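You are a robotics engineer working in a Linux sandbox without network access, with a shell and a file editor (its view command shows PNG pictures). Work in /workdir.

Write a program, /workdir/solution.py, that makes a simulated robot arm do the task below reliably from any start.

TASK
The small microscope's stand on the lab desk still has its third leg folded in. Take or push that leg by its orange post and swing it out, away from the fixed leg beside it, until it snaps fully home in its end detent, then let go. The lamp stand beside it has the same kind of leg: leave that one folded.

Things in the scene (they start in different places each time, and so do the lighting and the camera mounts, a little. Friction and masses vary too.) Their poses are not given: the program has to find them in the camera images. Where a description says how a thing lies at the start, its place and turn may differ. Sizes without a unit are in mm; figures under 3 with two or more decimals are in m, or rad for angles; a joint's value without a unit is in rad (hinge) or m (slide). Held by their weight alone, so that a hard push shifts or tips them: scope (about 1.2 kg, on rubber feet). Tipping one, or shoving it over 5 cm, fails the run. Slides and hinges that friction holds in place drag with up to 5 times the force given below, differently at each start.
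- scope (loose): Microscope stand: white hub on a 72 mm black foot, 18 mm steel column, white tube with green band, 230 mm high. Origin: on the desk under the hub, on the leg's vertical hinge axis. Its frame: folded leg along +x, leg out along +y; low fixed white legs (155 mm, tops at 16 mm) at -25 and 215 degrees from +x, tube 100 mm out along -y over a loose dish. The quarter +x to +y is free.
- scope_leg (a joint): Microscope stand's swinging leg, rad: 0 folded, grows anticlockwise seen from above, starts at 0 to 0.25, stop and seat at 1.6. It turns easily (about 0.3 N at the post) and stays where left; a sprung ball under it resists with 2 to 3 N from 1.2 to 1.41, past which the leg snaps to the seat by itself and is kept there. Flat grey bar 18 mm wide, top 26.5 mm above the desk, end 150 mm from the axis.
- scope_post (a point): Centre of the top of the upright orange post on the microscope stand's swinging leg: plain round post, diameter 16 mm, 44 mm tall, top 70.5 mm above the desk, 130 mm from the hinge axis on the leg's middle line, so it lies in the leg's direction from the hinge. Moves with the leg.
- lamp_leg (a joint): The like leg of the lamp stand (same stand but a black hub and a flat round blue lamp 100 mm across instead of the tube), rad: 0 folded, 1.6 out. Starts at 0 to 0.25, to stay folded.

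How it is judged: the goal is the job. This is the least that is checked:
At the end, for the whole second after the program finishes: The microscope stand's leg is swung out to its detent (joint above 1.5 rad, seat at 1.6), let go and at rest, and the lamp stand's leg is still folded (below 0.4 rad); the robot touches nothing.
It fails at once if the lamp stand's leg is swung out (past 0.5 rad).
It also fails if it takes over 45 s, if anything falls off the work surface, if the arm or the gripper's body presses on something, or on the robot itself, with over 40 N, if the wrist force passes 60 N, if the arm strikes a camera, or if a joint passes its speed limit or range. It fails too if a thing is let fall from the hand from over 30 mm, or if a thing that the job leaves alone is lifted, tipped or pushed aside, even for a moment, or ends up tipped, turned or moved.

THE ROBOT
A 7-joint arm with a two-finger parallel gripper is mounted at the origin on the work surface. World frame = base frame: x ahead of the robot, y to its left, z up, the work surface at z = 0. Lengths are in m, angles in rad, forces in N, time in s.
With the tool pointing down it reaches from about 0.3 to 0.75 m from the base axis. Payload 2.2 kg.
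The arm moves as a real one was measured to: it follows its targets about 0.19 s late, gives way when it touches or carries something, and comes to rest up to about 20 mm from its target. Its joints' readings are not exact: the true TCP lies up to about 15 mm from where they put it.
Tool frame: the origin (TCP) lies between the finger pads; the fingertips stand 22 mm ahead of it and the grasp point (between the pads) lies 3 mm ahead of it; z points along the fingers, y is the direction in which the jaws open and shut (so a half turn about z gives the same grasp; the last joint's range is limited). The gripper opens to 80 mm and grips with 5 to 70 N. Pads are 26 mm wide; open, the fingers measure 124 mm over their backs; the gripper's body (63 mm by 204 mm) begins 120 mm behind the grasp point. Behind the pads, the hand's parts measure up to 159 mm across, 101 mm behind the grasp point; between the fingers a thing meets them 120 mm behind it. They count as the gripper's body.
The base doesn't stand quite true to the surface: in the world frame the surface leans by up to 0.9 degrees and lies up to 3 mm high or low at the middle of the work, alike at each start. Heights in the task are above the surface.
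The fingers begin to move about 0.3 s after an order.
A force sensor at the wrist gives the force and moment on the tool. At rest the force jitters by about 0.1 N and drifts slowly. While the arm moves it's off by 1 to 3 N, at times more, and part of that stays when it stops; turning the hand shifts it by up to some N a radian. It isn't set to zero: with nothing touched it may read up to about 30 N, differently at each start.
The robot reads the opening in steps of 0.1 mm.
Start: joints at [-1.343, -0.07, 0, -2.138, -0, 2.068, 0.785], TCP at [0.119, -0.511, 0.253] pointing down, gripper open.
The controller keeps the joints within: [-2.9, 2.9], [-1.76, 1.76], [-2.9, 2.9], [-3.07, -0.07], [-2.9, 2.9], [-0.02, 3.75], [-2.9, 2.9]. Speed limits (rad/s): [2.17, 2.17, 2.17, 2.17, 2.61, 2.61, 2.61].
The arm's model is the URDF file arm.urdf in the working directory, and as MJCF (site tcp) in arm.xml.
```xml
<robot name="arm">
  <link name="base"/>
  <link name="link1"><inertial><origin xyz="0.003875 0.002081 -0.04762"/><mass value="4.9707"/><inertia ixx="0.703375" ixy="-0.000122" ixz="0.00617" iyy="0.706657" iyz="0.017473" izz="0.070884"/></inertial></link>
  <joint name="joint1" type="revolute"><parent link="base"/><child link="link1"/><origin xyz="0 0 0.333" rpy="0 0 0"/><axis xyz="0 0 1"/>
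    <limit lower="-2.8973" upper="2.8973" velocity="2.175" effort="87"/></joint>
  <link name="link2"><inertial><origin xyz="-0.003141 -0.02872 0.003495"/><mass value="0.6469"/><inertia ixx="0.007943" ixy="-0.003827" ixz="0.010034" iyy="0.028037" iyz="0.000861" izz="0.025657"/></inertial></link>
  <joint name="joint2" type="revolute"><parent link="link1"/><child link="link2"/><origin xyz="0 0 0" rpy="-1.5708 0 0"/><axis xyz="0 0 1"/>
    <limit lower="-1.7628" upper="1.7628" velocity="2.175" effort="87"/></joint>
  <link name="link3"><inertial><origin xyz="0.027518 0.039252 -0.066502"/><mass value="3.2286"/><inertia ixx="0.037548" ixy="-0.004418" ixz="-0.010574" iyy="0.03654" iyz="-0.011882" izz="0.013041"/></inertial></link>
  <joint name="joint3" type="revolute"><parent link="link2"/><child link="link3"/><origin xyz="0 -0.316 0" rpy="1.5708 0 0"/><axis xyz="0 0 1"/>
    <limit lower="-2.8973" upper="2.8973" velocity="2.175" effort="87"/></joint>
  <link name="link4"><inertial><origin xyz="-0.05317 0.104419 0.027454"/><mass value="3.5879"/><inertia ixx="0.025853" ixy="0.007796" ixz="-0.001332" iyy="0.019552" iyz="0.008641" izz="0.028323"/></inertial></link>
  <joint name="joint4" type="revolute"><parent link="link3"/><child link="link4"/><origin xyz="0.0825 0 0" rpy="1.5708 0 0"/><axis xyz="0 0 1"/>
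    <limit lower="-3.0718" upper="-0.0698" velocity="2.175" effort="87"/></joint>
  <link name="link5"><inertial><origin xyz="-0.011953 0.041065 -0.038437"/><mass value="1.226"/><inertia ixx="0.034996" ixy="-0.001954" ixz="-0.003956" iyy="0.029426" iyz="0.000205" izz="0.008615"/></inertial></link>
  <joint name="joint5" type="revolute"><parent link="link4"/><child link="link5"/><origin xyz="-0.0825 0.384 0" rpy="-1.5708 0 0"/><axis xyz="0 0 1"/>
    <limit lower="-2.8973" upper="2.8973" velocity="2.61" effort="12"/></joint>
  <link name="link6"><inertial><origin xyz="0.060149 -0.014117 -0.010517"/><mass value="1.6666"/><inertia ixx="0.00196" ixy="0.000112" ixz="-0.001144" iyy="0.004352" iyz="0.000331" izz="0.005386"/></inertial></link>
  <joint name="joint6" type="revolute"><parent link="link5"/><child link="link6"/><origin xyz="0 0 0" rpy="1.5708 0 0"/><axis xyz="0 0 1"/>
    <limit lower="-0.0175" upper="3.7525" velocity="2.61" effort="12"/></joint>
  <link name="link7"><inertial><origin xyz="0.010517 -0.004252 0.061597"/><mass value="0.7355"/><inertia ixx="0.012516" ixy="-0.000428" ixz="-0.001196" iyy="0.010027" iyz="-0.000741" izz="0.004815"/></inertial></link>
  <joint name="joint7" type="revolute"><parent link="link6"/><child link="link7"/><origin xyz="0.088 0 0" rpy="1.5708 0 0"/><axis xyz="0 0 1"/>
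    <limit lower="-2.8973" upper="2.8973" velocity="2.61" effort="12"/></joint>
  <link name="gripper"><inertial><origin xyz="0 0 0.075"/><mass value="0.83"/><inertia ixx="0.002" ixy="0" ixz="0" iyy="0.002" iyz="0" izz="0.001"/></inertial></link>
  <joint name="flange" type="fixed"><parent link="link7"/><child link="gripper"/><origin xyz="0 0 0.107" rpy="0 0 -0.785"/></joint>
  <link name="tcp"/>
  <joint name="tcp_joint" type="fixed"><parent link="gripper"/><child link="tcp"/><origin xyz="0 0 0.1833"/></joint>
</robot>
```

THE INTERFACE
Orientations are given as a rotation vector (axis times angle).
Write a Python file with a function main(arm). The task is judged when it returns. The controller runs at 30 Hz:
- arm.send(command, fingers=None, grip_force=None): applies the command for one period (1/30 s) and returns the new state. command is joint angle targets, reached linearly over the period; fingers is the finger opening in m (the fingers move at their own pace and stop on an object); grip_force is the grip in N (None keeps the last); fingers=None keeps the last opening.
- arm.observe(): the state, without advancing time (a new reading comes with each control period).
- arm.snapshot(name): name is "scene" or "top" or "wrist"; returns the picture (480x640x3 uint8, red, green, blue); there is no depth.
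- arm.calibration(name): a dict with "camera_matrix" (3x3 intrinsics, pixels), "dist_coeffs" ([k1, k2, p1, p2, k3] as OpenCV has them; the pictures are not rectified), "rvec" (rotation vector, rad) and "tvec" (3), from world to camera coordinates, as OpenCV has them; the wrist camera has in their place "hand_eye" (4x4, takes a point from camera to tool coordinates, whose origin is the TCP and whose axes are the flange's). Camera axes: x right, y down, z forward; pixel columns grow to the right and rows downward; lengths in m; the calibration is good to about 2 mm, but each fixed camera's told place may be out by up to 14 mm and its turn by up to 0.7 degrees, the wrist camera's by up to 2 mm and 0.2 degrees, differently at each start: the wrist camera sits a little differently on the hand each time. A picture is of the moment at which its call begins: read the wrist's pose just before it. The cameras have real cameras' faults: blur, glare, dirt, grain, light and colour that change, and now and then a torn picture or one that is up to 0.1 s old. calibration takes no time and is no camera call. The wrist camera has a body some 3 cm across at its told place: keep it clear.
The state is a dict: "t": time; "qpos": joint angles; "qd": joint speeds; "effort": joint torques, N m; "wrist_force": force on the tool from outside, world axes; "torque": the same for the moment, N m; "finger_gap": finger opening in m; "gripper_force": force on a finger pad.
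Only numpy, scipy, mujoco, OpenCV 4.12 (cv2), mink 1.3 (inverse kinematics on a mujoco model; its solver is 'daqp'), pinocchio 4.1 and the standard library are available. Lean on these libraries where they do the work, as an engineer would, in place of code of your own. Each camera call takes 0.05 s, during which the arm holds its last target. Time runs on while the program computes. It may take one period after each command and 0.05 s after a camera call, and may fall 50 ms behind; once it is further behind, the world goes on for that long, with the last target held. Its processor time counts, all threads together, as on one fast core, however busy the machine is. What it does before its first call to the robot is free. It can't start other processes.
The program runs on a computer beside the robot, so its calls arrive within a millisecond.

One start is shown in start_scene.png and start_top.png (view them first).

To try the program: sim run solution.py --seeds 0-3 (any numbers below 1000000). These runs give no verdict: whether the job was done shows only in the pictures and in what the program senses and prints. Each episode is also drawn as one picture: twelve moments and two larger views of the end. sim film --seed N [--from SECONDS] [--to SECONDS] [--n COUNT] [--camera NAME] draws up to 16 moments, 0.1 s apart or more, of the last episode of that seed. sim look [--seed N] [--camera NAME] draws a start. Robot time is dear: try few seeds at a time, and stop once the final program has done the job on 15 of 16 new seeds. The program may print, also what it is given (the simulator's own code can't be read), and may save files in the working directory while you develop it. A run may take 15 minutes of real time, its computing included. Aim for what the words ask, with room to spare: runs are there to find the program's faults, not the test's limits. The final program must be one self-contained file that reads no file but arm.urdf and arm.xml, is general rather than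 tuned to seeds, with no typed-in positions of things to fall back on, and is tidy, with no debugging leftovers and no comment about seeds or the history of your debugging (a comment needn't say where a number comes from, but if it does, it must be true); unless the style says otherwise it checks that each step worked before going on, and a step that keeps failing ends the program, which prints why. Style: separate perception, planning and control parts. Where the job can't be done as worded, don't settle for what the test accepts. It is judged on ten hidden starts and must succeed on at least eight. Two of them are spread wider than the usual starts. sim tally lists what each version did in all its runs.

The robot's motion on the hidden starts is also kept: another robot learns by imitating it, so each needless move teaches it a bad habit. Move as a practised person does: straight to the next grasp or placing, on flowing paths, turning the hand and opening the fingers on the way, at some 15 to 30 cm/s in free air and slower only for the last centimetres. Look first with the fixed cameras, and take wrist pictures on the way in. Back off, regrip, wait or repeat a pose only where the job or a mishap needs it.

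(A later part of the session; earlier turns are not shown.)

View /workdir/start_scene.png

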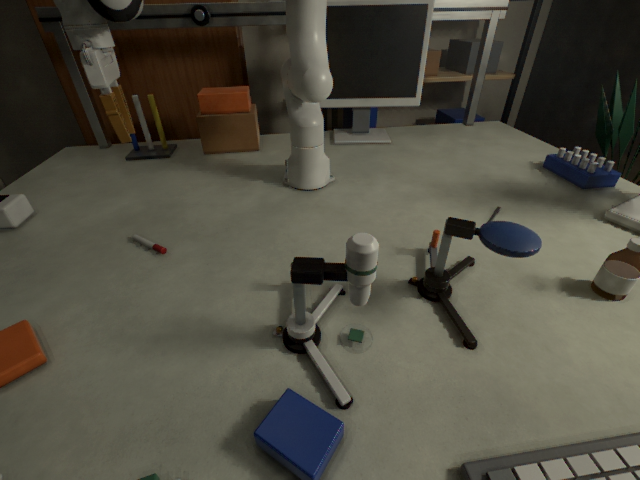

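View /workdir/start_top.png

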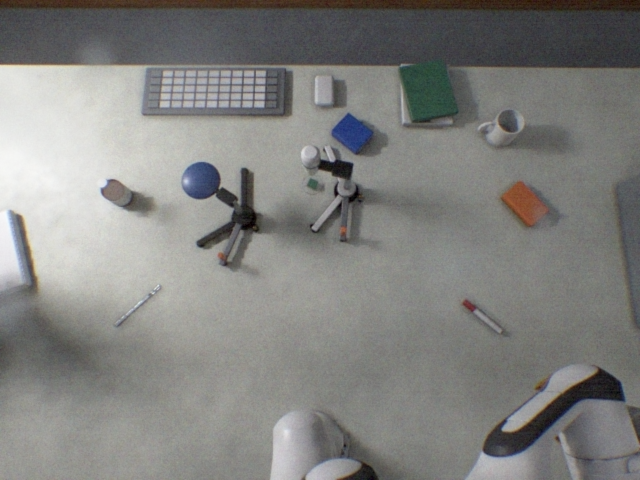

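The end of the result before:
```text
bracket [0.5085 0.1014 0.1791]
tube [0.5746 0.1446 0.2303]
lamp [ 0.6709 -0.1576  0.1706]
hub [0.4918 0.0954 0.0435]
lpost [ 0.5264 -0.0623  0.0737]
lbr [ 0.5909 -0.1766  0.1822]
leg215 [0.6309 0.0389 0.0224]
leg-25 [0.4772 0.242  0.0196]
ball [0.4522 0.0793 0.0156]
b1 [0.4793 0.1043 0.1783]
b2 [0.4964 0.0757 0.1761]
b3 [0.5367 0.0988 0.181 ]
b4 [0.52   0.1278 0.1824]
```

```bash
cd /workdir; mkdir -p looks; for s in $(seq 100 179); do p=$(sim look --seed $s --camera top | awk '{print $2}'); mv $p looks/top_$s.png; done; ls looks | wc -l
cat > p1.py <<'E'
from dataclasses import dataclass, replace
import cv2
import numpy as np

POST_RADIUS, POST_REACH, POST_TOP = 0.008, 0.130, 0.0705
BAR_HALF, BAR_END, BAR_TOP = 0.009, 0.150, 0.0265
FIXED_ANGLES, FIXED_END, FIXED_TOP = np.radians([-25, 215]), 0.155, 0.016
HEAD_REACH, HEAD_TOP, LAMP_RADIUS = 0.100, 0.178, 0.050
HUB_TOP=0.04

class Camera:
    def __init__(self, calibration, tool_pose=None):
        self.matrix = np.asarray(calibration["camera_matrix"], float)
        self.distortion = np.asarray(calibration["dist_coeffs"], float)
        if tool_pose is None:
            self.rotation = cv2.Rodrigues(np.asarray(calibration["rvec"], float))[0].T
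            self.centre = -self.rotation @ np.ravel(calibration["tvec"])
        else:
            pose = tool_pose @ np.asarray(calibration["hand_eye"], float)
            self.rotation, self.centre = pose[:3, :3], pose[:3, 3]

    def project(self, points):
        local = (points - self.centre) @ self.rotation
        return local[..., :2] / np.maximum(local[..., 2:], 1e-3) * np.diag(self.matrix)[:2] + self.matrix[:2, 2]

    def rectify(self, picture):
        return cv2.undistort(picture, self.matrix, self.distortion)

    def at_height(self, pixel, z):
        ray = self.rotation @ np.linalg.solve(self.matrix, [*pixel, 1.0])
        return self.centre + ray * (z - self.centre[2]) / ray[2]

def place(origin, angle, local):
    c, s = np.cos(angle)[..., None], np.sin(angle)[..., None]
    x, y, z = np.asarray(local, float).T
    return np.asarray(origin)[..., None, :] + np.stack([c * x - s * y, s * x + c * y, z + 0 * c], -1)

def sample(image, pixels):
    flat = pixels.reshape(-1, pixels.shape[-2], 2).astype(np.float32)
    values = cv2.remap(image, flat, None, cv2.INTER_LINEAR, borderMode=cv2.BORDER_REPLICATE)
    return values.reshape(pixels.shape[:-1] + image.shape[2:])

def balance(picture):
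    desk = np.median(picture[::8, ::8].reshape(-1, 3), axis=0)
    return cv2.transform(picture.astype(np.float32), np.diag(1 / np.maximum(desk, 1.0)))

def orange_blobs(image):
    r, g, b = cv2.split(cv2.GaussianBlur(image, (0, 0), 1.0))
    mask = (r - b > 0.2 * r + 0.02) & (r - g > 0.12 * r)
    _, _, stats, centres = cv2.connectedComponentsWithStats(mask.astype(np.uint8))
    return list(zip(centres[1:], stats[1:, cv2.CC_STAT_AREA]))

def strip(x0, x1, ys, z, n):
    return np.array([(x, y, z) for y in ys for x in np.linspace(x0, x1, n)])

def match_stand(camera, grey, post):
    heading = np.radians(np.arange(0, 360, 2.0))
    origin = post * [1, 1, 0] - POST_REACH * np.stack([np.cos(heading), np.sin(heading), 0 * heading], -1)
    def look(o, a, pts): return sample(grey, camera.project(place(o, a, pts)))
    def bar(o, a, x0, x1, side, z):
        left, middle, right = np.moveaxis(look(o, a, strip(x0, x1, (-side, 0, side), z, 8)).reshape(*a.shape, 3, 8), -2, 0)
        return left-middle, right-middle
    def dark(*args):
        return np.clip(np.minimum(*bar(*args)), -0.3, 0.3).mean(-1)
    score = dark(origin, heading, 0.045, 0.11, 0.017, BAR_TOP)
    legs = np.linspace(-0.03, 0.3, 12)
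    yaw = heading[:, None] - legs
    o = origin[:, None]
    score = score[:, None] + dark(o, yaw - np.pi / 2, 0.0, 0.05, 0.026, HEAD_TOP)
    for a in FIXED_ANGLES:
        profile = look(o, yaw + a, strip(0.055, 0.14, (-.012, -.006, .006, .012), FIXED_TOP, 8)).reshape(*yaw.shape, 4, 8).mean(-1)
        score += 0.5*np.minimum(np.abs(profile[..., 1] + profile[..., 2] - profile[..., 0] - profile[..., 3]), 0.6)
    i, j = np.unravel_index(np.argmax(score), score.shape)
    return score[i, j], origin[i], yaw[i, j], legs[j]

def find(camera, pic):
    image = balance(camera.rectify(pic))
    grey = np.log(cv2.GaussianBlur(image.mean(2), (0, 0), 0.7) + 0.1)
    out=[]
    for c, area in orange_blobs(image):
        post = camera.at_height(c, 0.055)
        if 8 <= area <= 220 and 0.2<np.hypot(*post[:2])<0.85:
            s, o, yaw, leg = match_stand(camera, grey, post)
            r,g,b = np.median(sample(image, camera.project(place(o, yaw-np.pi/2, strip(.08,.12,(-.02,0,.02),HEAD_TOP,3)))),0)
            out.append((s,o,yaw,leg,(b-r)/(b+r),area))
    return sorted(out,key=lambda x:-x[0])
E
cat > t1.py <<'E'
from p1 import *
import pickle,glob,time
np.set_printoptions(precision=3,suppress=True)
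D=[pickle.load(open(f,'rb')) for f in sorted(glob.glob('data/g*'))]
L=[('g',d['cal']['top'],d['img']['top'][0]) for d in D]+[(f[-7:-4],D[0]['cal']['top'],cv2.imread(f)[...,::-1].copy()) for f in sorted(glob.glob('looks/top*'))]
R=[]
for n,c,im in L:
    t=time.time();o=find(Camera(c),im);t=time.time()-t
    print(n,'%.2f'%t,' | '.join('%.2f %s y%.0f l%.2f b%.2f a%d'%(s,p[:2],np.degrees(y),l,b,a) for s,p,y,l,b,a in o[:2]),[round(float(x[0]),2) for x in o[2:]])
    R.append((n,o))
pickle.dump(R,open('data/coarse.pkl','wb'))
E
python3 t1.py
```

```text
80
g 0.10 0.91 [0.511 0.343] y127 l0.06 b0.22 a50 | 0.63 [ 0.564 -0.146] y138 l0.21 b-0.00 a55 [0.46, 0.36, 0.19, 0.19, 0.18, 0.1, 0.1]
g 0.08 0.90 [ 0.573 -0.188] y105 l0.09 b0.39 a68 | 0.77 [0.495 0.096] y122 l0.18 b-0.00 a43 [0.51, 0.49, 0.34, 0.23, 0.22, 0.15]
g 0.07 0.99 [0.586 0.292] y108 l-0.00 b0.02 a61 | 0.64 [ 0.51  -0.222] y119 l0.15 b0.40 a62 [0.42, 0.23, 0.14, 0.11]
g 0.06 0.57 [0.626 0.264] y108 l-0.00 b0.02 a16 | 0.46 [ 0.442 -0.273] y132 l0.03 b0.27 a50 [0.17, 0.15, 0.07]
g 0.09 0.75 [0.589 0.25 ] y152 l-0.03 b-0.01 a40 | 0.68 [ 0.611 -0.295] y127 l0.06 b0.39 a68 [0.54, 0.36, 0.33, 0.29, 0.22, 0.22, 0.13]
100 0.07 0.99 [0.653 0.173] y113 l0.15 b0.05 a55 | 0.89 [ 0.652 -0.214] y132 l-0.00 b0.38 a68 [0.29, 0.25, 0.13, 0.07]
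101 0.07 0.85 [ 0.595 -0.296] y102 l0.03 b0.01 a64 | 0.72 [0.563 0.128] y137 l0.06 b0.36 a41 [0.5, 0.22, 0.2, 0.15]
102 0.08 0.81 [0.645 0.203] y128 l-0.03 b0.02 a30 | 0.72 [ 0.538 -0.234] y140 l0.03 b0.37 a57 [0.36, 0.25, 0.24, 0.23, 0.19, 0.12]
103 0.07 0.69 [ 0.587 -0.304] y115 l0.27 b-0.00 a70 | 0.61 [0.693 0.212] y155 l0.15 b0.13 a79 [0.22, 0.22, 0.19, 0.15, 0.12]
104 0.09 0.92 [0.647 0.258] y99 l0.09 b-0.01 a28 | 0.67 [ 0.541 -0.22 ] y107 l0.12 b0.39 a67 [0.52, 0.36, 0.31, 0.27, 0.23, 0.19, 0.1]
105 0.08 0.75 [0.67  0.259] y130 l-0.03 b-0.03 a45 | 0.73 [ 0.504 -0.319] y113 l0.06 b0.33 a72 [0.31, 0.18, 0.17, 0.16, 0.12]
106 0.08 0.76 [0.622 0.161] y126 l-0.03 b0.29 a35 | 0.63 [ 0.596 -0.16 ] y157 l0.06 b0.00 a56 [0.43, 0.41, 0.21, 0.15, 0.15]
107 0.08 0.96 [0.66  0.246] y128 l0.03 b0.04 a48 | 0.69 [ 0.559 -0.272] y134 l0.03 b0.37 a66 [0.54, 0.31, 0.3, 0.23, 0.14]
108 0.07 0.71 [ 0.635 -0.162] y136 l0.24 b0.34 a62 | 0.63 [0.505 0.215] y104 l-0.03 b0.01 a31 [0.23, 0.18, 0.18, 0.12]
109 0.08 0.77 [0.668 0.203] y124 l-0.00 b0.31 a32 | 0.62 [ 0.7   -0.142] y150 l-0.03 b0.00 a63 [0.55, 0.39, 0.3, 0.26, 0.14, 0.13]
110 0.08 0.72 [0.593 0.26 ] y117 l0.15 b0.20 a37 | 0.62 [ 0.533 -0.206] y134 l0.03 b-0.04 a70 [0.37, 0.32, 0.26, 0.24, 0.18, 0.1]
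111 0.08 0.96 [0.513 0.278] y161 l0.15 b0.04 a37 | 0.62 [ 0.607 -0.219] y139 l0.06 b0.26 a65 [0.39, 0.31, 0.22, 0.19, 0.19, 0.13]
112 0.10 0.86 [ 0.592 -0.244] y124 l0.21 b0.38 a73 | 0.74 [0.533 0.303] y121 l0.06 b-0.05 a51 [0.51, 0.28, 0.21, 0.2, 0.17, 0.14, 0.13, 0.12]
113 0.08 0.86 [ 0.5   -0.177] y94 l0.03 b0.40 a49 | 0.69 [0.574 0.205] y120 l0.03 b0.04 a44 [0.53, 0.23, 0.19, 0.18, 0.13]
114 0.06 0.85 [0.619 0.246] y136 l-0.00 b0.34 a44 | 0.77 [ 0.511 -0.197] y131 l0.09 b-0.00 a53 [0.41, 0.35, 0.2, 0.14]
115 0.07 0.73 [0.627 0.184] y131 l0.09 b0.33 a32 | 0.65 [ 0.647 -0.184] y157 l0.06 b0.00 a63 [0.37, 0.18, 0.17, 0.12, 0.12]
116 0.07 0.85 [0.642 0.23 ] y131 l0.12 b0.03 a23 | 0.47 [ 0.662 -0.175] y126 l0.03 b0.29 a43 [0.18, 0.18, 0.16, 0.12]
117 0.07 0.79 [0.633 0.136] y120 l-0.03 b0.05 a42 | 0.68 [ 0.608 -0.287] y124 l0.21 b0.41 a73 [0.25, 0.24, 0.18, 0.13]
118 0.06 0.71 [0.542 0.191] y153 l0.12 b0.27 a34 | 0.60 [ 0.507 -0.29 ] y112 l-0.03 b-0.00 a52 [0.28, 0.16, 0.11]
119 0.07 1.04 [ 0.617 -0.355] y108 l0.18 b0.36 a68 | 0.92 [0.567 0.31 ] y108 l0.21 b0.05 a51 [0.34, 0.21, 0.19, 0.12]
120 0.07 0.72 [0.607 0.184] y124 l-0.03 b0.00 a44 | 0.52 [-0.106 -0.847] y64 l0.18 b0.02 a46 [0.51, 0.25, 0.22, 0.11]
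121 0.06 0.81 [0.645 0.123] y140 l-0.03 b0.01 a49 | 0.71 [ 0.494 -0.062] y142 l0.18 b0.41 a54 [0.27, 0.17, 0.14]
122 0.09 0.87 [ 0.537 -0.137] y110 l0.03 b0.35 a46 | 0.56 [0.611 0.161] y112 l-0.03 b0.01 a21 [0.46, 0.28, 0.23, 0.21, 0.2, 0.16]
123 0.08 0.78 [0.494 0.093] y120 l0.18 b0.34 a41 | 0.49 [0.577 0.076] y180 l-0.00 b0.16 a16 [0.44, 0.23, 0.2, 0.16, 0.15]
124 0.07 0.77 [0.547 0.155] y138 l-0.03 b0.35 a42 | 0.68 [ 0.555 -0.09 ] y126 l-0.03 b-0.02 a54 [0.46, 0.21, 0.17, 0.12]
125 0.07 0.70 [0.592 0.117] y123 l0.06 b0.04 a20 | 0.31 [ 0.466 -0.138] y149 l0.06 b0.28 a51 [0.19, 0.16, 0.13, 0.11]
126 0.07 0.77 [ 0.525 -0.206] y130 l0.03 b0.33 a49 | 0.73 [0.634 0.28 ] y152 l-0.00 b0.00 a38 [0.4, 0.34, 0.16, 0.11]
127 0.06 0.65 [ 0.532 -0.161] y136 l0.21 b0.27 a49 | 0.58 [0.593 0.219] y156 l-0.03 b-0.01 a32 [0.25, 0.19, 0.14]
128 0.08 0.74 [0.557 0.271] y160 l0.03 b0.37 a46 | 0.68 [ 0.65  -0.158] y154 l0.21 b0.00 a64 [0.51, 0.27, 0.18, 0.14, 0.11]
129 0.09 0.86 [0.529 0.183] y138 l0.21 b0.19 a30 | 0.64 [ 0.623 -0.26 ] y160 l0.18 b-0.00 a67 [0.39, 0.32, 0.26, 0.25, 0.21, 0.07]
130 0.06 0.73 [0.512 0.161] y134 l0.24 b0.36 a37 | 0.67 [ 0.5   -0.273] y112 l0.03 b0.01 a61 [0.55, 0.19, 0.16]
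131 0.07 0.85 [ 0.456 -0.23 ] y103 l0.15 b0.44 a53 | 0.67 [0.657 0.1  ] y106 l0.03 b0.02 a26 [0.29, 0.2, 0.19, 0.12]
132 0.08 0.74 [ 0.505 -0.209] y131 l0.09 b0.02 a54 | 0.63 [0.439 0.269] y155 l0.06 b0.31 a33 [0.4, 0.27, 0.2, 0.18, 0.08]
133 0.06 0.83 [0.532 0.122] y116 l-0.00 b-0.01 a38 | 0.70 [ 0.546 -0.252] y128 l-0.00 b0.44 a61 [0.28, 0.23, 0.12]
134 0.07 0.74 [ 0.559 -0.181] y123 l0.12 b0.02 a52 | 0.74 [0.597 0.329] y170 l0.18 b0.31 a33 [0.51, 0.22, 0.18, 0.14]
135 0.08 0.93 [0.512 0.128] y154 l0.24 b0.05 a44 | 0.78 [ 0.572 -0.233] y112 l-0.00 b0.36 a46 [0.3, 0.29, 0.24, 0.17, 0.13, 0.1]
136 0.06 0.80 [0.494 0.31 ] y152 l-0.00 b0.02 a27 | 0.68 [ 0.607 -0.154] y126 l0.21 b0.39 a54 [0.38, 0.36, 0.18, 0.16]
137 0.09 0.69 [0.557 0.162] y160 l-0.03 b0.01 a38 | 0.68 [ 0.588 -0.327] y102 l0.03 b0.37 a54 [0.36, 0.25, 0.24, 0.2, 0.19, 0.13]
138 0.07 0.92 [0.621 0.274] y132 l-0.03 b-0.01 a37 | 0.79 [ 0.55  -0.291] y128 l-0.03 b0.36 a59 [0.51, 0.28, 0.24, 0.23, 0.15]
139 0.07 0.79 [0.612 0.175] y135 l0.12 b0.03 a33 | 0.71 [ 0.671 -0.144] y133 l0.06 b0.40 a56 [0.37, 0.25, 0.25, 0.11]
140 0.09 0.90 [0.533 0.252] y149 l0.12 b-0.05 a159 | 0.68 [ 0.606 -0.239] y114 l0.18 b0.30 a81 [0.32, 0.23, 0.18, 0.15, 0.14, 0.14, 0.12]
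141 0.06 0.91 [0.654 0.225] y100 l-0.00 b0.40 a46 | 0.61 [ 0.552 -0.304] y98 l0.21 b0.04 a61 [0.29, 0.24, 0.22, 0.13]
142 0.07 0.91 [0.485 0.217] y114 l0.24 b0.38 a45 | 0.80 [ 0.626 -0.12 ] y138 l0.21 b0.01 a51 [0.44, 0.21, 0.19, 0.17, 0.13]
143 0.10 1.10 [ 0.521 -0.208] y100 l0.24 b0.40 a58 | 0.88 [0.646 0.308] y131 l0.09 b-0.00 a47 [0.39, 0.3, 0.28, 0.18, 0.15, 0.12, 0.11]
144 0.04 0.58 [ 0.638 -0.227] y120 l0.03 b0.01 a59 | 0.25 [ 0.011 -0.61 ] y88 l-0.03 b0.01 a95 [0.14]
145 0.07 0.87 [0.666 0.11 ] y86 l-0.00 b-0.04 a37 | 0.55 [ 0.486 -0.282] y142 l-0.00 b0.36 a61 [0.22, 0.19, 0.16, 0.14]
146 0.08 0.90 [0.514 0.203] y141 l0.12 b-0.01 a41 | 0.67 [ 0.662 -0.201] y138 l0.18 b0.35 a62 [0.49, 0.28, 0.19, 0.19, 0.17, 0.12]
147 0.07 0.68 [0.632 0.208] y148 l-0.00 b0.31 a35 | 0.67 [ 0.508 -0.224] y106 l0.03 b-0.02 a50 [0.35, 0.32, 0.19, 0.12]
148 0.07 0.71 [ 0.545 -0.108] y135 l0.09 b-0.01 a53 | 0.64 [0.629 0.191] y95 l0.09 b0.19 a25 [0.24, 0.24, 0.21, 0.16, 0.09]
149 0.07 0.92 [0.501 0.274] y130 l0.03 b0.01 a38 | 0.57 [ 0.603 -0.307] y142 l-0.00 b0.41 a65 [0.41, 0.34, 0.27, 0.19, 0.11]
150 0.06 0.70 [0.582 0.343] y129 l0.06 b-0.05 a28 | 0.59 [ 0.525 -0.193] y115 l0.12 b0.30 a45 [0.16, 0.14, 0.13]
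151 0.08 0.82 [0.625 0.154] y163 l0.06 b0.20 a74 | 0.81 [ 0.479 -0.233] y111 l0.09 b0.00 a67 [0.26, 0.17, 0.16, 0.12, 0.09, 0.08]
152 0.11 0.90 [0.553 0.271] y125 l0.09 b0.29 a50 | 0.67 [ 0.67  -0.154] y113 l0.27 b0.00 a66 [0.41, 0.24, 0.22, 0.21, 0.21, 0.2, 0.16, 0.12, 0.11]
153 0.07 0.51 [-0.123 -0.839] y65 l0.12 b0.03 a54 | 0.46 [ 0.646 -0.185] y137 l0.09 b0.37 a51 [0.36, 0.3, 0.24, 0.12]
154 0.09 1.02 [0.58  0.258] y109 l0.12 b0.04 a56 | 0.66 [ 0.552 -0.325] y148 l-0.03 b0.37 a80 [0.43, 0.35, 0.25, 0.22, 0.19, 0.17, 0.1]
155 0.07 0.90 [0.553 0.319] y146 l-0.03 b0.01 a33 | 0.78 [ 0.593 -0.187] y127 l0.09 b0.41 a58 [0.33, 0.25, 0.23, 0.18, 0.14]
156 0.07 0.74 [ 0.571 -0.245] y97 l0.06 b0.01 a46 | 0.69 [0.483 0.251] y128 l0.03 b0.27 a27 [0.26, 0.17, 0.16, 0.05]
157 0.07 0.80 [ 0.577 -0.259] y136 l0.21 b0.00 a66 | 0.51 [-0.094 -0.856] y64 l0.18 b0.00 a13 [0.26, 0.25, 0.16, 0.12]
158 0.07 0.55 [ 0.514 -0.16 ] y106 l0.03 b0.01 a50 | 0.45 [0.587 0.22 ] y145 l0.06 b0.15 a10 [0.18, 0.14, 0.14, 0.08]
159 0.08 0.80 [ 0.602 -0.151] y115 l0.12 b0.01 a57 | 0.64 [0.57  0.117] y137 l0.06 b0.39 a35 [0.57, 0.33, 0.25, 0.16, 0.13]
160 0.09 1.08 [0.539 0.337] y116 l0.18 b0.43 a54 | 0.88 [ 0.594 -0.253] y115 l0.15 b0.01 a65 [0.62, 0.46, 0.24, 0.23, 0.22, 0.16, 0.13]
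161 0.06 1.10 [0.512 0.182] y112 l0.03 b0.42 a42 | 0.79 [ 0.559 -0.334] y109 l0.15 b0.00 a74 [0.27, 0.17, 0.16]
162 0.07 0.83 [ 0.507 -0.235] y114 l0.24 b-0.00 a52 | 0.80 [0.585 0.141] y122 l-0.03 b0.38 a35 [0.43, 0.26, 0.13, 0.12]
163 0.08 0.85 [ 0.648 -0.205] y128 l-0.00 b0.36 a62 | 0.79 [0.706 0.148] y154 l-0.03 b-0.01 a37 [0.56, 0.26, 0.22, 0.2, 0.18, 0.11]
164 0.06 0.91 [0.545 0.177] y135 l0.06 b0.04 a31 | 0.62 [ 0.535 -0.091] y135 l0.15 b0.34 a34 [0.24, 0.15, 0.14]
165 0.05 0.79 [0.598 0.268] y160 l0.03 b-0.01 a37 | 0.77 [ 0.555 -0.348] y126 l0.18 b0.32 a70 [0.22, 0.11]
166 0.11 0.81 [ 0.513 -0.266] y104 l0.18 b-0.00 a70 | 0.80 [0.553 0.305] y124 l0.18 b0.17 a65 [0.43, 0.27, 0.25, 0.19, 0.19, 0.18, 0.17, 0.15, 0.13]
167 0.07 0.78 [0.425 0.28 ] y112 l0.03 b-0.00 a36 | 0.66 [ 0.495 -0.228] y149 l0.12 b0.32 a67 [0.23, 0.21, 0.17, 0.14]
168 0.07 0.76 [ 0.516 -0.261] y119 l0.06 b0.31 a57 | 0.64 [0.596 0.293] y164 l-0.03 b0.03 a35 [0.47, 0.29, 0.21, 0.09]
169 0.07 0.84 [0.676 0.228] y140 l-0.03 b-0.02 a35 | 0.80 [ 0.532 -0.188] y125 l0.09 b0.35 a49 [0.34, 0.26, 0.19, 0.17, 0.11]
170 0.06 0.71 [ 0.557 -0.136] y148 l-0.03 b-0.03 a53 | 0.67 [0.571 0.255] y105 l0.09 b0.25 a26 [0.2, 0.18, 0.18]
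171 0.09 0.71 [0.556 0.245] y124 l-0.03 b0.00 a39 | 0.56 [ 0.658 -0.186] y127 l0.09 b0.29 a62 [0.25, 0.18, 0.17, 0.14, 0.12, 0.08]
172 0.07 0.79 [0.562 0.179] y102 l0.21 b0.34 a50 | 0.69 [ 0.466 -0.261] y140 l-0.03 b-0.03 a65 [0.4, 0.27, 0.18, 0.15]
173 0.08 0.78 [0.46  0.274] y140 l0.03 b0.38 a45 | 0.54 [ 0.583 -0.181] y142 l0.03 b0.02 a57 [0.54, 0.46, 0.26, 0.22, 0.21, 0.09]
174 0.07 0.82 [ 0.479 -0.301] y97 l0.12 b0.01 a57 | 0.67 [0.568 0.186] y138 l-0.03 b0.41 a35 [0.42, 0.26, 0.2, 0.17]
175 0.08 0.85 [0.507 0.157] y118 l-0.00 b0.38 a39 | 0.68 [ 0.633 -0.224] y133 l0.09 b0.01 a48 [0.41, 0.39, 0.27, 0.26, 0.16, 0.12]
176 0.08 0.79 [0.665 0.273] y148 l0.03 b0.01 a38 | 0.62 [ 0.596 -0.249] y134 l0.24 b0.38 a63 [0.28, 0.25, 0.21, 0.15, 0.13]
177 0.08 0.82 [0.501 0.294] y142 l0.24 b0.19 a30 | 0.58 [ 0.511 -0.316] y106 l-0.03 b-0.07 a52 [0.26, 0.21, 0.17, 0.13, 0.09]
178 0.06 0.86 [ 0.549 -0.213] y130 l0.24 b-0.00 a53 | 0.78 [0.619 0.3  ] y157 l0.09 b0.27 a33 [0.21, 0.11, 0.11]
179 0.07 0.78 [0.654 0.188] y118 l-0.00 b-0.02 a31 | 0.55 [ 0.513 -0.293] y142 l0.24 b0.31 a60 [0.35, 0.24, 0.15, 0.12]
```

```bash
cd /workdir; python3 -c "
import numpy as np,cv2
I=[cv2.resize(cv2.imread(f'looks/top_{s}.png')[120:330,150:470],None,fx=2,fy=2,interpolation=cv2.INTER_CUBIC) for s in (120,123,144,153,157,158,125,121,164)]
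cv2.imwrite('m.png',np.vstack([np.hstack(I[i:i+3]) for i in range(0,9,3)]))"
```

View /workdir/m.png

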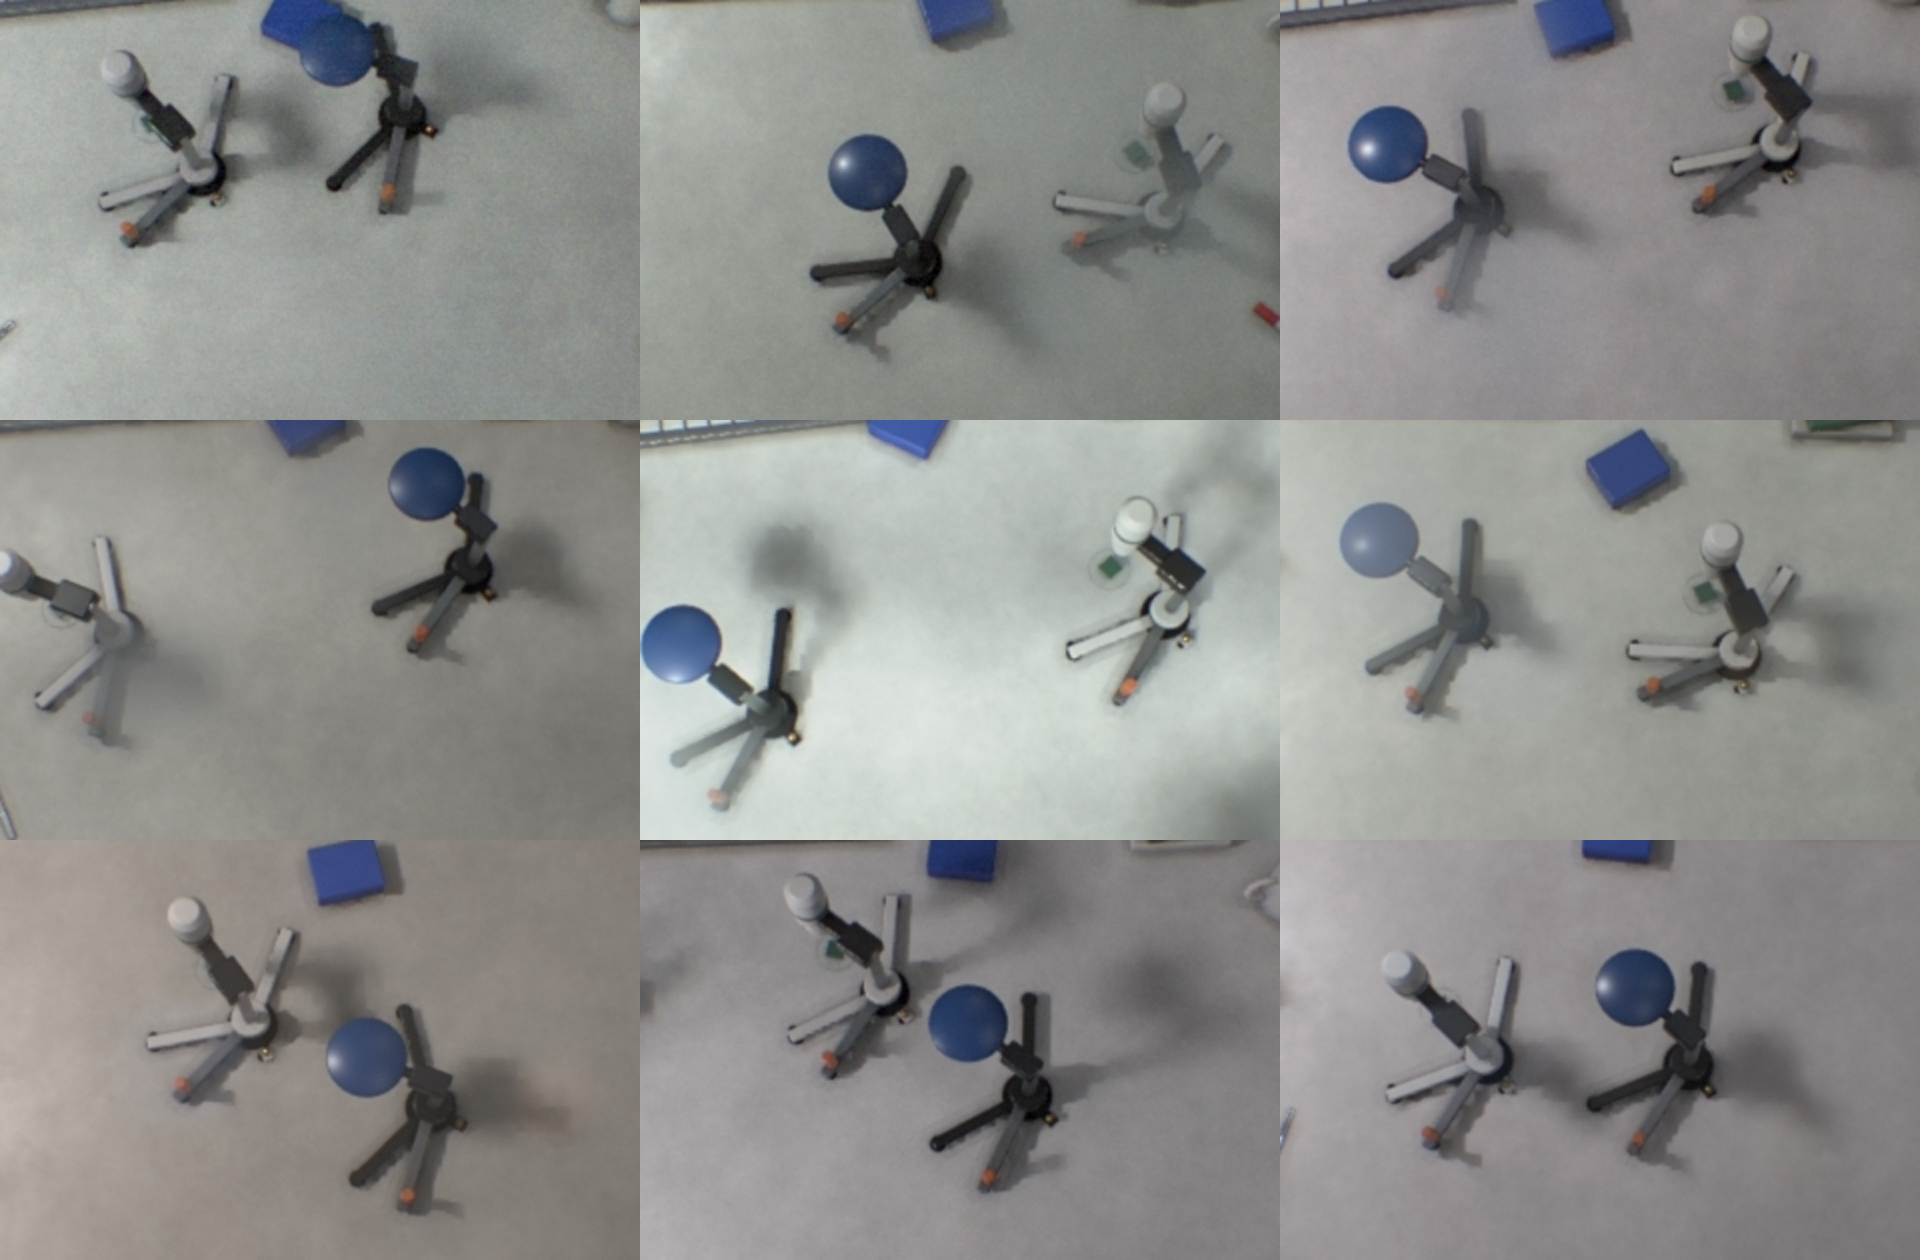

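```bash
cd /workdir; cat p1.py > probe.py; cat >> probe.py <<'E'
import mujoco, mink, pickle, hashlib
from scipy.spatial.transform import Rotation as Rot
model=mujoco.MjModel.from_xml_path('arm.xml'); conf=mink.Configuration(model); fkc=mink.Configuration(model)
task=mink.FrameTask('tcp','site',1.0,0.3,lm_damping=1e-3); post=mink.PostureTask(model,[0,0,0.01,0,0,0,0]); post.set_target(np.zeros(7))
def fk(q):
    fkc.update(q); return fkc.get_transform_frame_to_world('tcp','site').as_matrix()
def ik(T):
    task.set_target(mink.SE3.from_matrix(T))
    for _ in range(3): conf.integrate_inplace(mink.solve_ik(conf,[task,post],1.0,'daqp',damping=1e-5),1.0)
    return conf.q
def pose(v):
    T=np.eye(4);T[:3,3]=v[:3];T[:3,:3]=Rot.from_euler('ZYX',[v[3],-v[4],np.pi]).as_matrix();return T
def main(arm):
    cal={n:arm.calibration(n) for n in('top','wrist','scene')}
    top=arm.snapshot('top')
    o=find(Camera(cal['top']),top)[:2]
    _,org,yaw,leg,_,_=min(o,key=lambda x:x[4])
    st=arm.observe();conf.update(st['qpos']);T=fk(st['qpos'])
    v=np.r_[T[:3,3],np.arctan2(T[1,0],T[0,0]),0]
    log=[];pics=[]
    def at(a,back):
        h=yaw+a; l=0.3
        return np.r_[org[:2]+(0.13+back*np.sin(l))*np.array([np.cos(h),np.sin(h)]),0.06+back*np.cos(l),h-np.pi,l]
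    def go(f,T,hold=20):
        n=int(T*30)
        for i in range(1,n+hold):
            s=min(i/n,1);s=s*s*(3-2*s)
            q=ik(pose(f(s)));st=arm.send(q,fingers=0.06);log.append((f(s),q,st))
        pics.append((fk(arm.observe()['qpos']),arm.snapshot('wrist')))
    go(lambda s:v+(at(leg,.2)-v)*s,3)
    go(lambda s:at(leg,.2-.08*s),.8)
    go(lambda s:at(leg,.12-.06*s),.8)
    go(lambda s:at(leg+s*(1.6-leg),.06),2.2,30)
    h=hashlib.md5(np.array(cal['top']['tvec']).tobytes()).hexdigest()[:5]
    pickle.dump(dict(cal=cal,top=top,log=log,pics=pics,est=(org,yaw,leg)),open(f'data/p_{h}.pkl','wb'))
E
sim run probe.py --seeds 1; cat > t2.py <<'E'
from probe import *
np.set_printoptions(precision=1,suppress=True,linewidth=200)
d=pickle.load(open('data/p_47d07.pkl','rb'))
L=d['log']
for i in range(6,len(L),5):
    v,q,st=L[i];v0,q0,_=L[i-6]
    print('%.2f'%st['t'],(fk(st['qpos'])[:3,3]-v0[:3])*1e3,(st['qpos']-q0)*1e3,(q-L[i-1][1])*300,st['wrist_force'])
I=[p[1][...,::-1] for p in d['pics']]
cv2.imwrite('m.png',cv2.resize(np.vstack([np.hstack(I[:2]),np.hstack(I[2:])]),None,fx=1.5,fy=1.5))
E
python3 t2.py
```

View /workdir/m.png

```text
seed 1: ran (11.28 s, 0.07 s of it while the program computed)
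  peaks (forces smoothed over 0.04 s; joint_speed as a share of its limit): {'wrist_N': 0.83, 'joint_speed': 0.78}
seed 1 drawn, picture: /workdir/pics/film_6_1.png
1 run
0.35 [-0.6  2.1 -2.7] [ -0.2   7.    0.    4.2   0.  -11.4   0. ] [ 1.  -1.8  0.  -2.1  0.   0.7 -0.1] [ 1.  -7.1 -3. ]
0.52 [-1.9  1.4 -6.8] [ -2.9  21.2  -0.   12.4   0.  -17.3   1.1] [ 1.7 -3.   0.  -3.4  0.   1.1 -0.1] [ 0.4 -7.2 -3.1]
0.68 [-0.6 -1.1 -8.7] [ -2.1  36.5   0.5  25.5  -0.  -21.7   3. ] [ 2.5 -3.9  0.  -4.3  0.   1.3  0. ] [ 1.  -7.2 -3.8]
0.85 [ 1.6 -2.4 -8.3] [ -0.   44.2   2.   34.3  -0.1 -26.    4.2] [ 3.3 -4.6  0.  -4.8 -0.   1.3  0.3] [ 0.8 -7.6 -3.5]
1.02 [ 3.2 -2.6 -7.2] [  1.4  47.6   3.3  38.9  -0.1 -29.4   2.4] [ 4.1 -5.1  0.  -5.  -0.1  1.2  0.7] [ 1.4 -7.4 -2.8]
1.18 [ 3.9 -2.2 -6.5] [  1.9  49.8   4.4  40.7   0.3 -31.3  -4.8] [ 5.  -5.2  0.  -4.8 -0.2  1.   1.3] [ 0.8 -7.  -3.5]
1.35 [ 4.3 -1.4 -6.1] [  1.9  51.5   5.5  40.8   2.  -31.9  -9.5] [ 5.9 -5.1  0.  -4.4 -0.3  0.7  2.1] [ 1.5 -6.7 -2.8]
1.52 [ 5.   0.1 -5.8] [  2.1  52.2   7.2  39.5   5.8 -31.4 -10.5] [ 6.7 -4.6  0.  -3.7 -0.6  0.6  3. ] [ 1.8 -6.7 -2.8]
1.68 [ 5.6  2.1 -5.6] [  1.8  51.3   8.9  36.8  13.  -30.  -12.1] [ 7.3 -3.7  0.  -2.9 -0.9  0.6  3.7] [ 1.6 -5.9 -2.9]
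1.85 [ 4.7  3.5 -5.5] [  1.   48.2   9.8  32.6  16.5 -27.9 -13.2] [ 7.6 -2.5  0.  -2.  -1.2  0.8  4.2] [ 2.3 -5.3 -1.3]
2.02 [ 3.   4.2 -5.5] [  0.1  42.8   9.9  27.1  16.5 -25.2 -13.7] [ 7.4 -1.1  0.  -1.1 -1.4  1.1  4.4] [ 1.7 -5.4 -3.1]
2.18 [ 1.1  4.4 -5.5] [ -1.   35.6   9.9  20.9  16.3 -22.6 -14.4] [ 6.8  0.1 -0.  -0.4 -1.5  1.4  4.2] [ 2.6 -4.5 -3. ]
2.35 [-0.7  4.2 -5.5] [ -2.5  27.9   9.9  15.   16.2 -20.6 -15.3] [ 5.9  1.  -0.   0.2 -1.5  1.5  3.7] [ 2.  -4.6 -2.3]
2.52 [-2.5  3.7 -5.2] [ -4.1  18.5   9.9   9.   16.5 -19.9 -16.6] [ 4.7  1.4 -0.   0.6 -1.4  1.5  3. ] [ 1.9 -4.4 -1.9]
2.68 [-5.2  3.1 -3.6] [ -5.9   1.3   9.9   0.8  17.2 -22.1 -18.3] [ 3.5  1.4 -0.   0.7 -1.1  1.2  2.2] [ 2.  -4.9 -2. ]
2.85 [-7.9  2.3 -4.1] [ -8.1 -11.   10.   -9.6  18.2 -20.  -20.1] [ 2.2  1.1 -0.   0.6 -0.8  0.9  1.4] [ 2.2 -4.3 -2.4]
3.02 [-10.4   1.4  -6.6] [-10.6 -17.   10.  -20.1  19.  -15.5 -21.6] [ 1.   0.5 -0.   0.3 -0.3  0.4  0.6] [ 1.9 -4.2 -2.8]
3.18 [-11.7   0.3  -8. ] [-13.2 -18.1  10.1 -23.8  20.1 -14.5 -23.3] [ 0.  0. -0.  0. -0. -0.  0.] [ 1.9 -4.  -2.7]
3.35 [-11.4  -0.3  -8.2] [-14.5 -15.1  10.1 -21.9  20.4 -14.7 -24.5] [-0.  0. -0.  0. -0.  0. -0.] [ 1.6 -4.7 -2.5]
3.52 [-11.   -0.4  -8. ] [-14.5 -13.5  10.1 -20.5  20.  -14.6 -24.5] [-0.  0. -0. -0. -0.  0.  0.] [ 1.6 -4.4 -2.6]
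3.68 [-10.9  -0.4  -7.9] [-14.5 -13.5  10.1 -20.4  20.  -14.6 -24.5] [-0. -0. -0. -0.  0.  0. -0.] [ 1.9 -4.4 -2.5]
3.90 [-10.9  -0.4  -7.9] [-14.5 -13.5  10.1 -20.4  19.9 -14.6 -24.5] [-0.3  1.3 -0.  -0.6 -0.3  1.9  0.1] [ 1.6 -4.3 -2.5]
4.07 [-9.6 -0.1 -7.4] [-13.5 -11.4  10.1 -18.7  18.9 -11.4 -23.8] [-0.8  3.3  0.  -1.1 -0.7  4.5  0.4] [ 1.6 -4.1 -2.1]
4.23 [-7.5  2.  -2.6] [ -4.5 -15.1   7.6 -11.   17.8 -17.7 -20.4] [-1.   4.3  0.  -0.9 -1.1  5.3  0.7] [ 1.9 -4.6 -1.9]
4.40 [-7.7  3.5 -1.5] [  2.7 -18.3   4.4 -10.8  16.5 -21.3 -17.6] [-0.8  3.8  0.  -0.4 -1.2  4.2  0.8] [ 1.6 -4.1 -1.7]
4.57 [-8.7  3.2 -2. ] [  3.6 -17.8   3.9 -10.9  17.4 -25.1 -18.6] [-0.3  1.2 -0.  -0.1 -0.4  1.2  0.3] [ 2.2 -4.5 -2.7]
4.73 [-9.2  3.2 -3.5] [  4.2 -11.8   3.8  -7.9  21.6 -29.4 -21.6] [ 0.  0. -0.  0. -0. -0.  0.] [ 2.2 -4.5 -2.8]
4.90 [-8.9  3.5 -6.9] [  3.7  -0.5   3.8  -7.6  21.5 -22.  -20.9] [-0. -0. -0.  0.  0. -0. -0.] [ 1.8 -4.4 -2.6]
5.07 [-8.6  3.5 -6.8] [  3.7  -0.3   3.8  -7.6  21.4 -20.7 -20.7] [ 0. -0. -0.  0.  0. -0. -0.] [ 1.7 -4.6 -2.4]
5.23 [-8.6  3.6 -6.8] [  3.7  -0.3   3.8  -7.6  21.4 -20.5 -20.7] [-0.  0. -0. -0. -0.  0.  0.] [ 1.8 -4.4 -2.4]
5.45 [-8.4  3.5 -6.7] [  3.7  -0.3   3.8  -7.6  20.9 -19.9 -20.3] [-0.5  2.3  0.  -0.1 -0.9  2.4  0.6] [ 1.6 -4.5 -2.6]
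5.62 [-7.2  3.2 -3.9] [  4.   -6.3   3.8  -6.9  17.5 -20.5 -18.1] [-0.9  3.8  0.   0.1 -1.9  3.7  1.3] [ 1.4 -4.  -2. ]
5.78 [-7.1  2.6 -0.3] [  4.4 -17.3   3.8  -7.7  15.4 -25.8 -17.4] [-1.   4.   0.   0.3 -2.5  3.6  1.8] [ 1.8 -4.1 -2.4]
5.95 [-8.3  2.2  0. ] [  4.2 -21.5   3.8 -11.3  14.8 -27.2 -17.6] [-0.7  2.6 -0.   0.4 -2.   2.2  1.5] [ 1.4 -4.3 -2.8]
6.12 [-11.    2.6  -2.2] [  4.6 -21.3   3.6 -17.8  18.9 -25.1 -20.6] [ 0.  0. -0.  0. -0. -0.  0.] [ 1.9 -4.1 -2.9]
6.28 [-12.3   3.2  -5.2] [  5.1 -14.3   3.6 -18.9  24.8 -22.6 -24.1] [-0.  0.  0.  0. -0.  0.  0.] [ 1.7 -4.4 -3.1]
6.45 [-10.9   3.1  -5.8] [  4.9  -8.1   3.6 -14.8  23.4 -20.3 -22.5] [-0.  0. -0.  0. -0.  0. -0.] [ 1.8 -4.4 -2.6]
6.62 [-10.1   3.   -5.1] [  4.9  -8.1   3.6 -13.3  23.2 -20.3 -22.4] [-0.  0.  0.  0. -0.  0.  0.] [ 1.8 -4.4 -2.5]
6.83 [-10.    2.9  -5.1] [  4.9  -8.1   3.6 -13.2  23.2 -20.3 -22.4] [-0.3 -0.2 -0.  -0.3  0.8  0.3 -1.9] [ 1.8 -4.4 -2.5]
7.00 [-9.8  2.8 -5. ] [  4.6  -7.9   3.6 -12.9  22.3 -20.1 -20.4] [-1.3 -0.6 -0.  -1.1  3.6  1.2 -7.9] [ 1.8 -4.2 -2.6]
7.17 [-6.7  2.5 -4.1] [  5.5  -1.5   3.7  -2.6   1.  -24.4   1.4] [ -1.8  -0.7  -0.   -1.3   7.4   1.5 -14.1] [ 1.7 -3.4 -2.6]
7.33 [-3.7  2.  -4.9] [  4.6  10.2   3.6   9.    4.7 -27.    0.9] [ -1.9  -0.3  -0.   -0.6  11.6   0.7 -19.9] [ 1.6 -3.9 -2.3]
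7.50 [-2.8  1.8 -6.8] [  2.7  20.2   2.9  15.5  15.2 -28.5  -5.8] [ -2.3   0.5   0.    1.   13.2  -1.1 -23. ] [ 1.8 -4.  -2.1]
7.67 [-3.3  1.9 -7.3] [ -0.7  20.3   1.7  13.6  13.9 -26.3  15.8] [ -3.5   1.6   0.    2.9  10.2  -3.2 -21.8] [ 1.7 -4.7 -2.5]
7.83 [-6.4  1.2 -6.2] [-3.   4.6  0.7 -9.3 -3.5 -1.8 57.6] [ -4.2   2.7   0.    4.3   5.4  -4.6 -18. ] [ 0.4 -3.  -1.9]
8.00 [-9.9  2.1 -3.5] [ -2.1 -16.7   0.1 -27.2 -20.9   5.1  64.7] [ -4.    3.5   0.    5.2   1.8  -5.1 -14. ] [ 0.3 -2.8 -2. ]
8.17 [-11.1   3.   -0.8] [ -0.3 -30.1  -0.1 -35.6 -29.4   7.6  42.1] [ -3.1   3.9   0.    5.7  -0.3  -5.  -10.7] [ 0.9 -3.2 -2.5]
8.33 [-11.6   3.5   0.5] [  1.5 -35.4  -0.1 -39.8 -32.5  11.3  37.3] [-2.1  3.9  0.   5.6 -1.2 -4.5 -8.1] [-0.  -2.9 -2.3]
8.50 [-10.7   4.4   0.7] [  4.1 -35.2  -0.1 -41.9 -20.3  16.3  30.8] [-1.3  3.3  0.   4.9 -1.3 -3.7 -5.9] [ 0.4 -2.6 -2.6]
8.67 [-8.4  5.9  0.2] [  6.7 -31.7  -0.2 -42.4  -0.   21.7  21.4] [-0.6  2.5  0.   3.7 -1.1 -2.6 -3.9] [-0.3 -2.3 -2.6]
8.83 [-6.7  6.3 -1.1] [  7.9 -26.4  -0.2 -41.1   7.6  26.1  19. ] [-0.3  1.3  0.   1.9 -0.6 -1.4 -1.9] [ 0.2 -2.8 -2.3]
9.00 [-5.2  6.  -2.7] [  8.5 -19.9  -0.2 -38.1  10.5  29.4  19.5] [ 0.  0. -0.  0.  0. -0. -0.] [-0.1 -2.7 -2.5]
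9.17 [-3.5  5.2 -4.3] [  8.8 -11.6  -0.2 -31.6  11.6  29.9  17.9] [0. 0. 0. 0. 0. 0. 0.] [-0.3 -2.6 -2.4]
9.33 [-2.5  4.8 -5. ] [  8.8  -6.4  -0.2 -25.9  10.6  27.   13.2] [ 0.  0. -0.  0. -0.  0.  0.] [-0.4 -2.1 -2.4]
9.50 [-2.4  4.8 -4.8] [  8.8  -6.3  -0.2 -25.2  10.3  26.2  12.2] [ 0.  0. -0.  0. -0.  0.  0.] [-0.4 -2.1 -2.4]
9.67 [-2.4  4.8 -4.8] [  8.8  -6.3  -0.2 -25.1  10.2  26.   12. ] [ 0.  0. -0.  0. -0.  0.  0.] [-0.4 -2.1 -2.4]
9.83 [-2.4  4.8 -4.8] [  8.8  -6.3  -0.2 -25.1  10.2  26.   11.9] [-0.  0.  0.  0. -0. -0.  0.] [-0.4 -2.2 -2.4]
```

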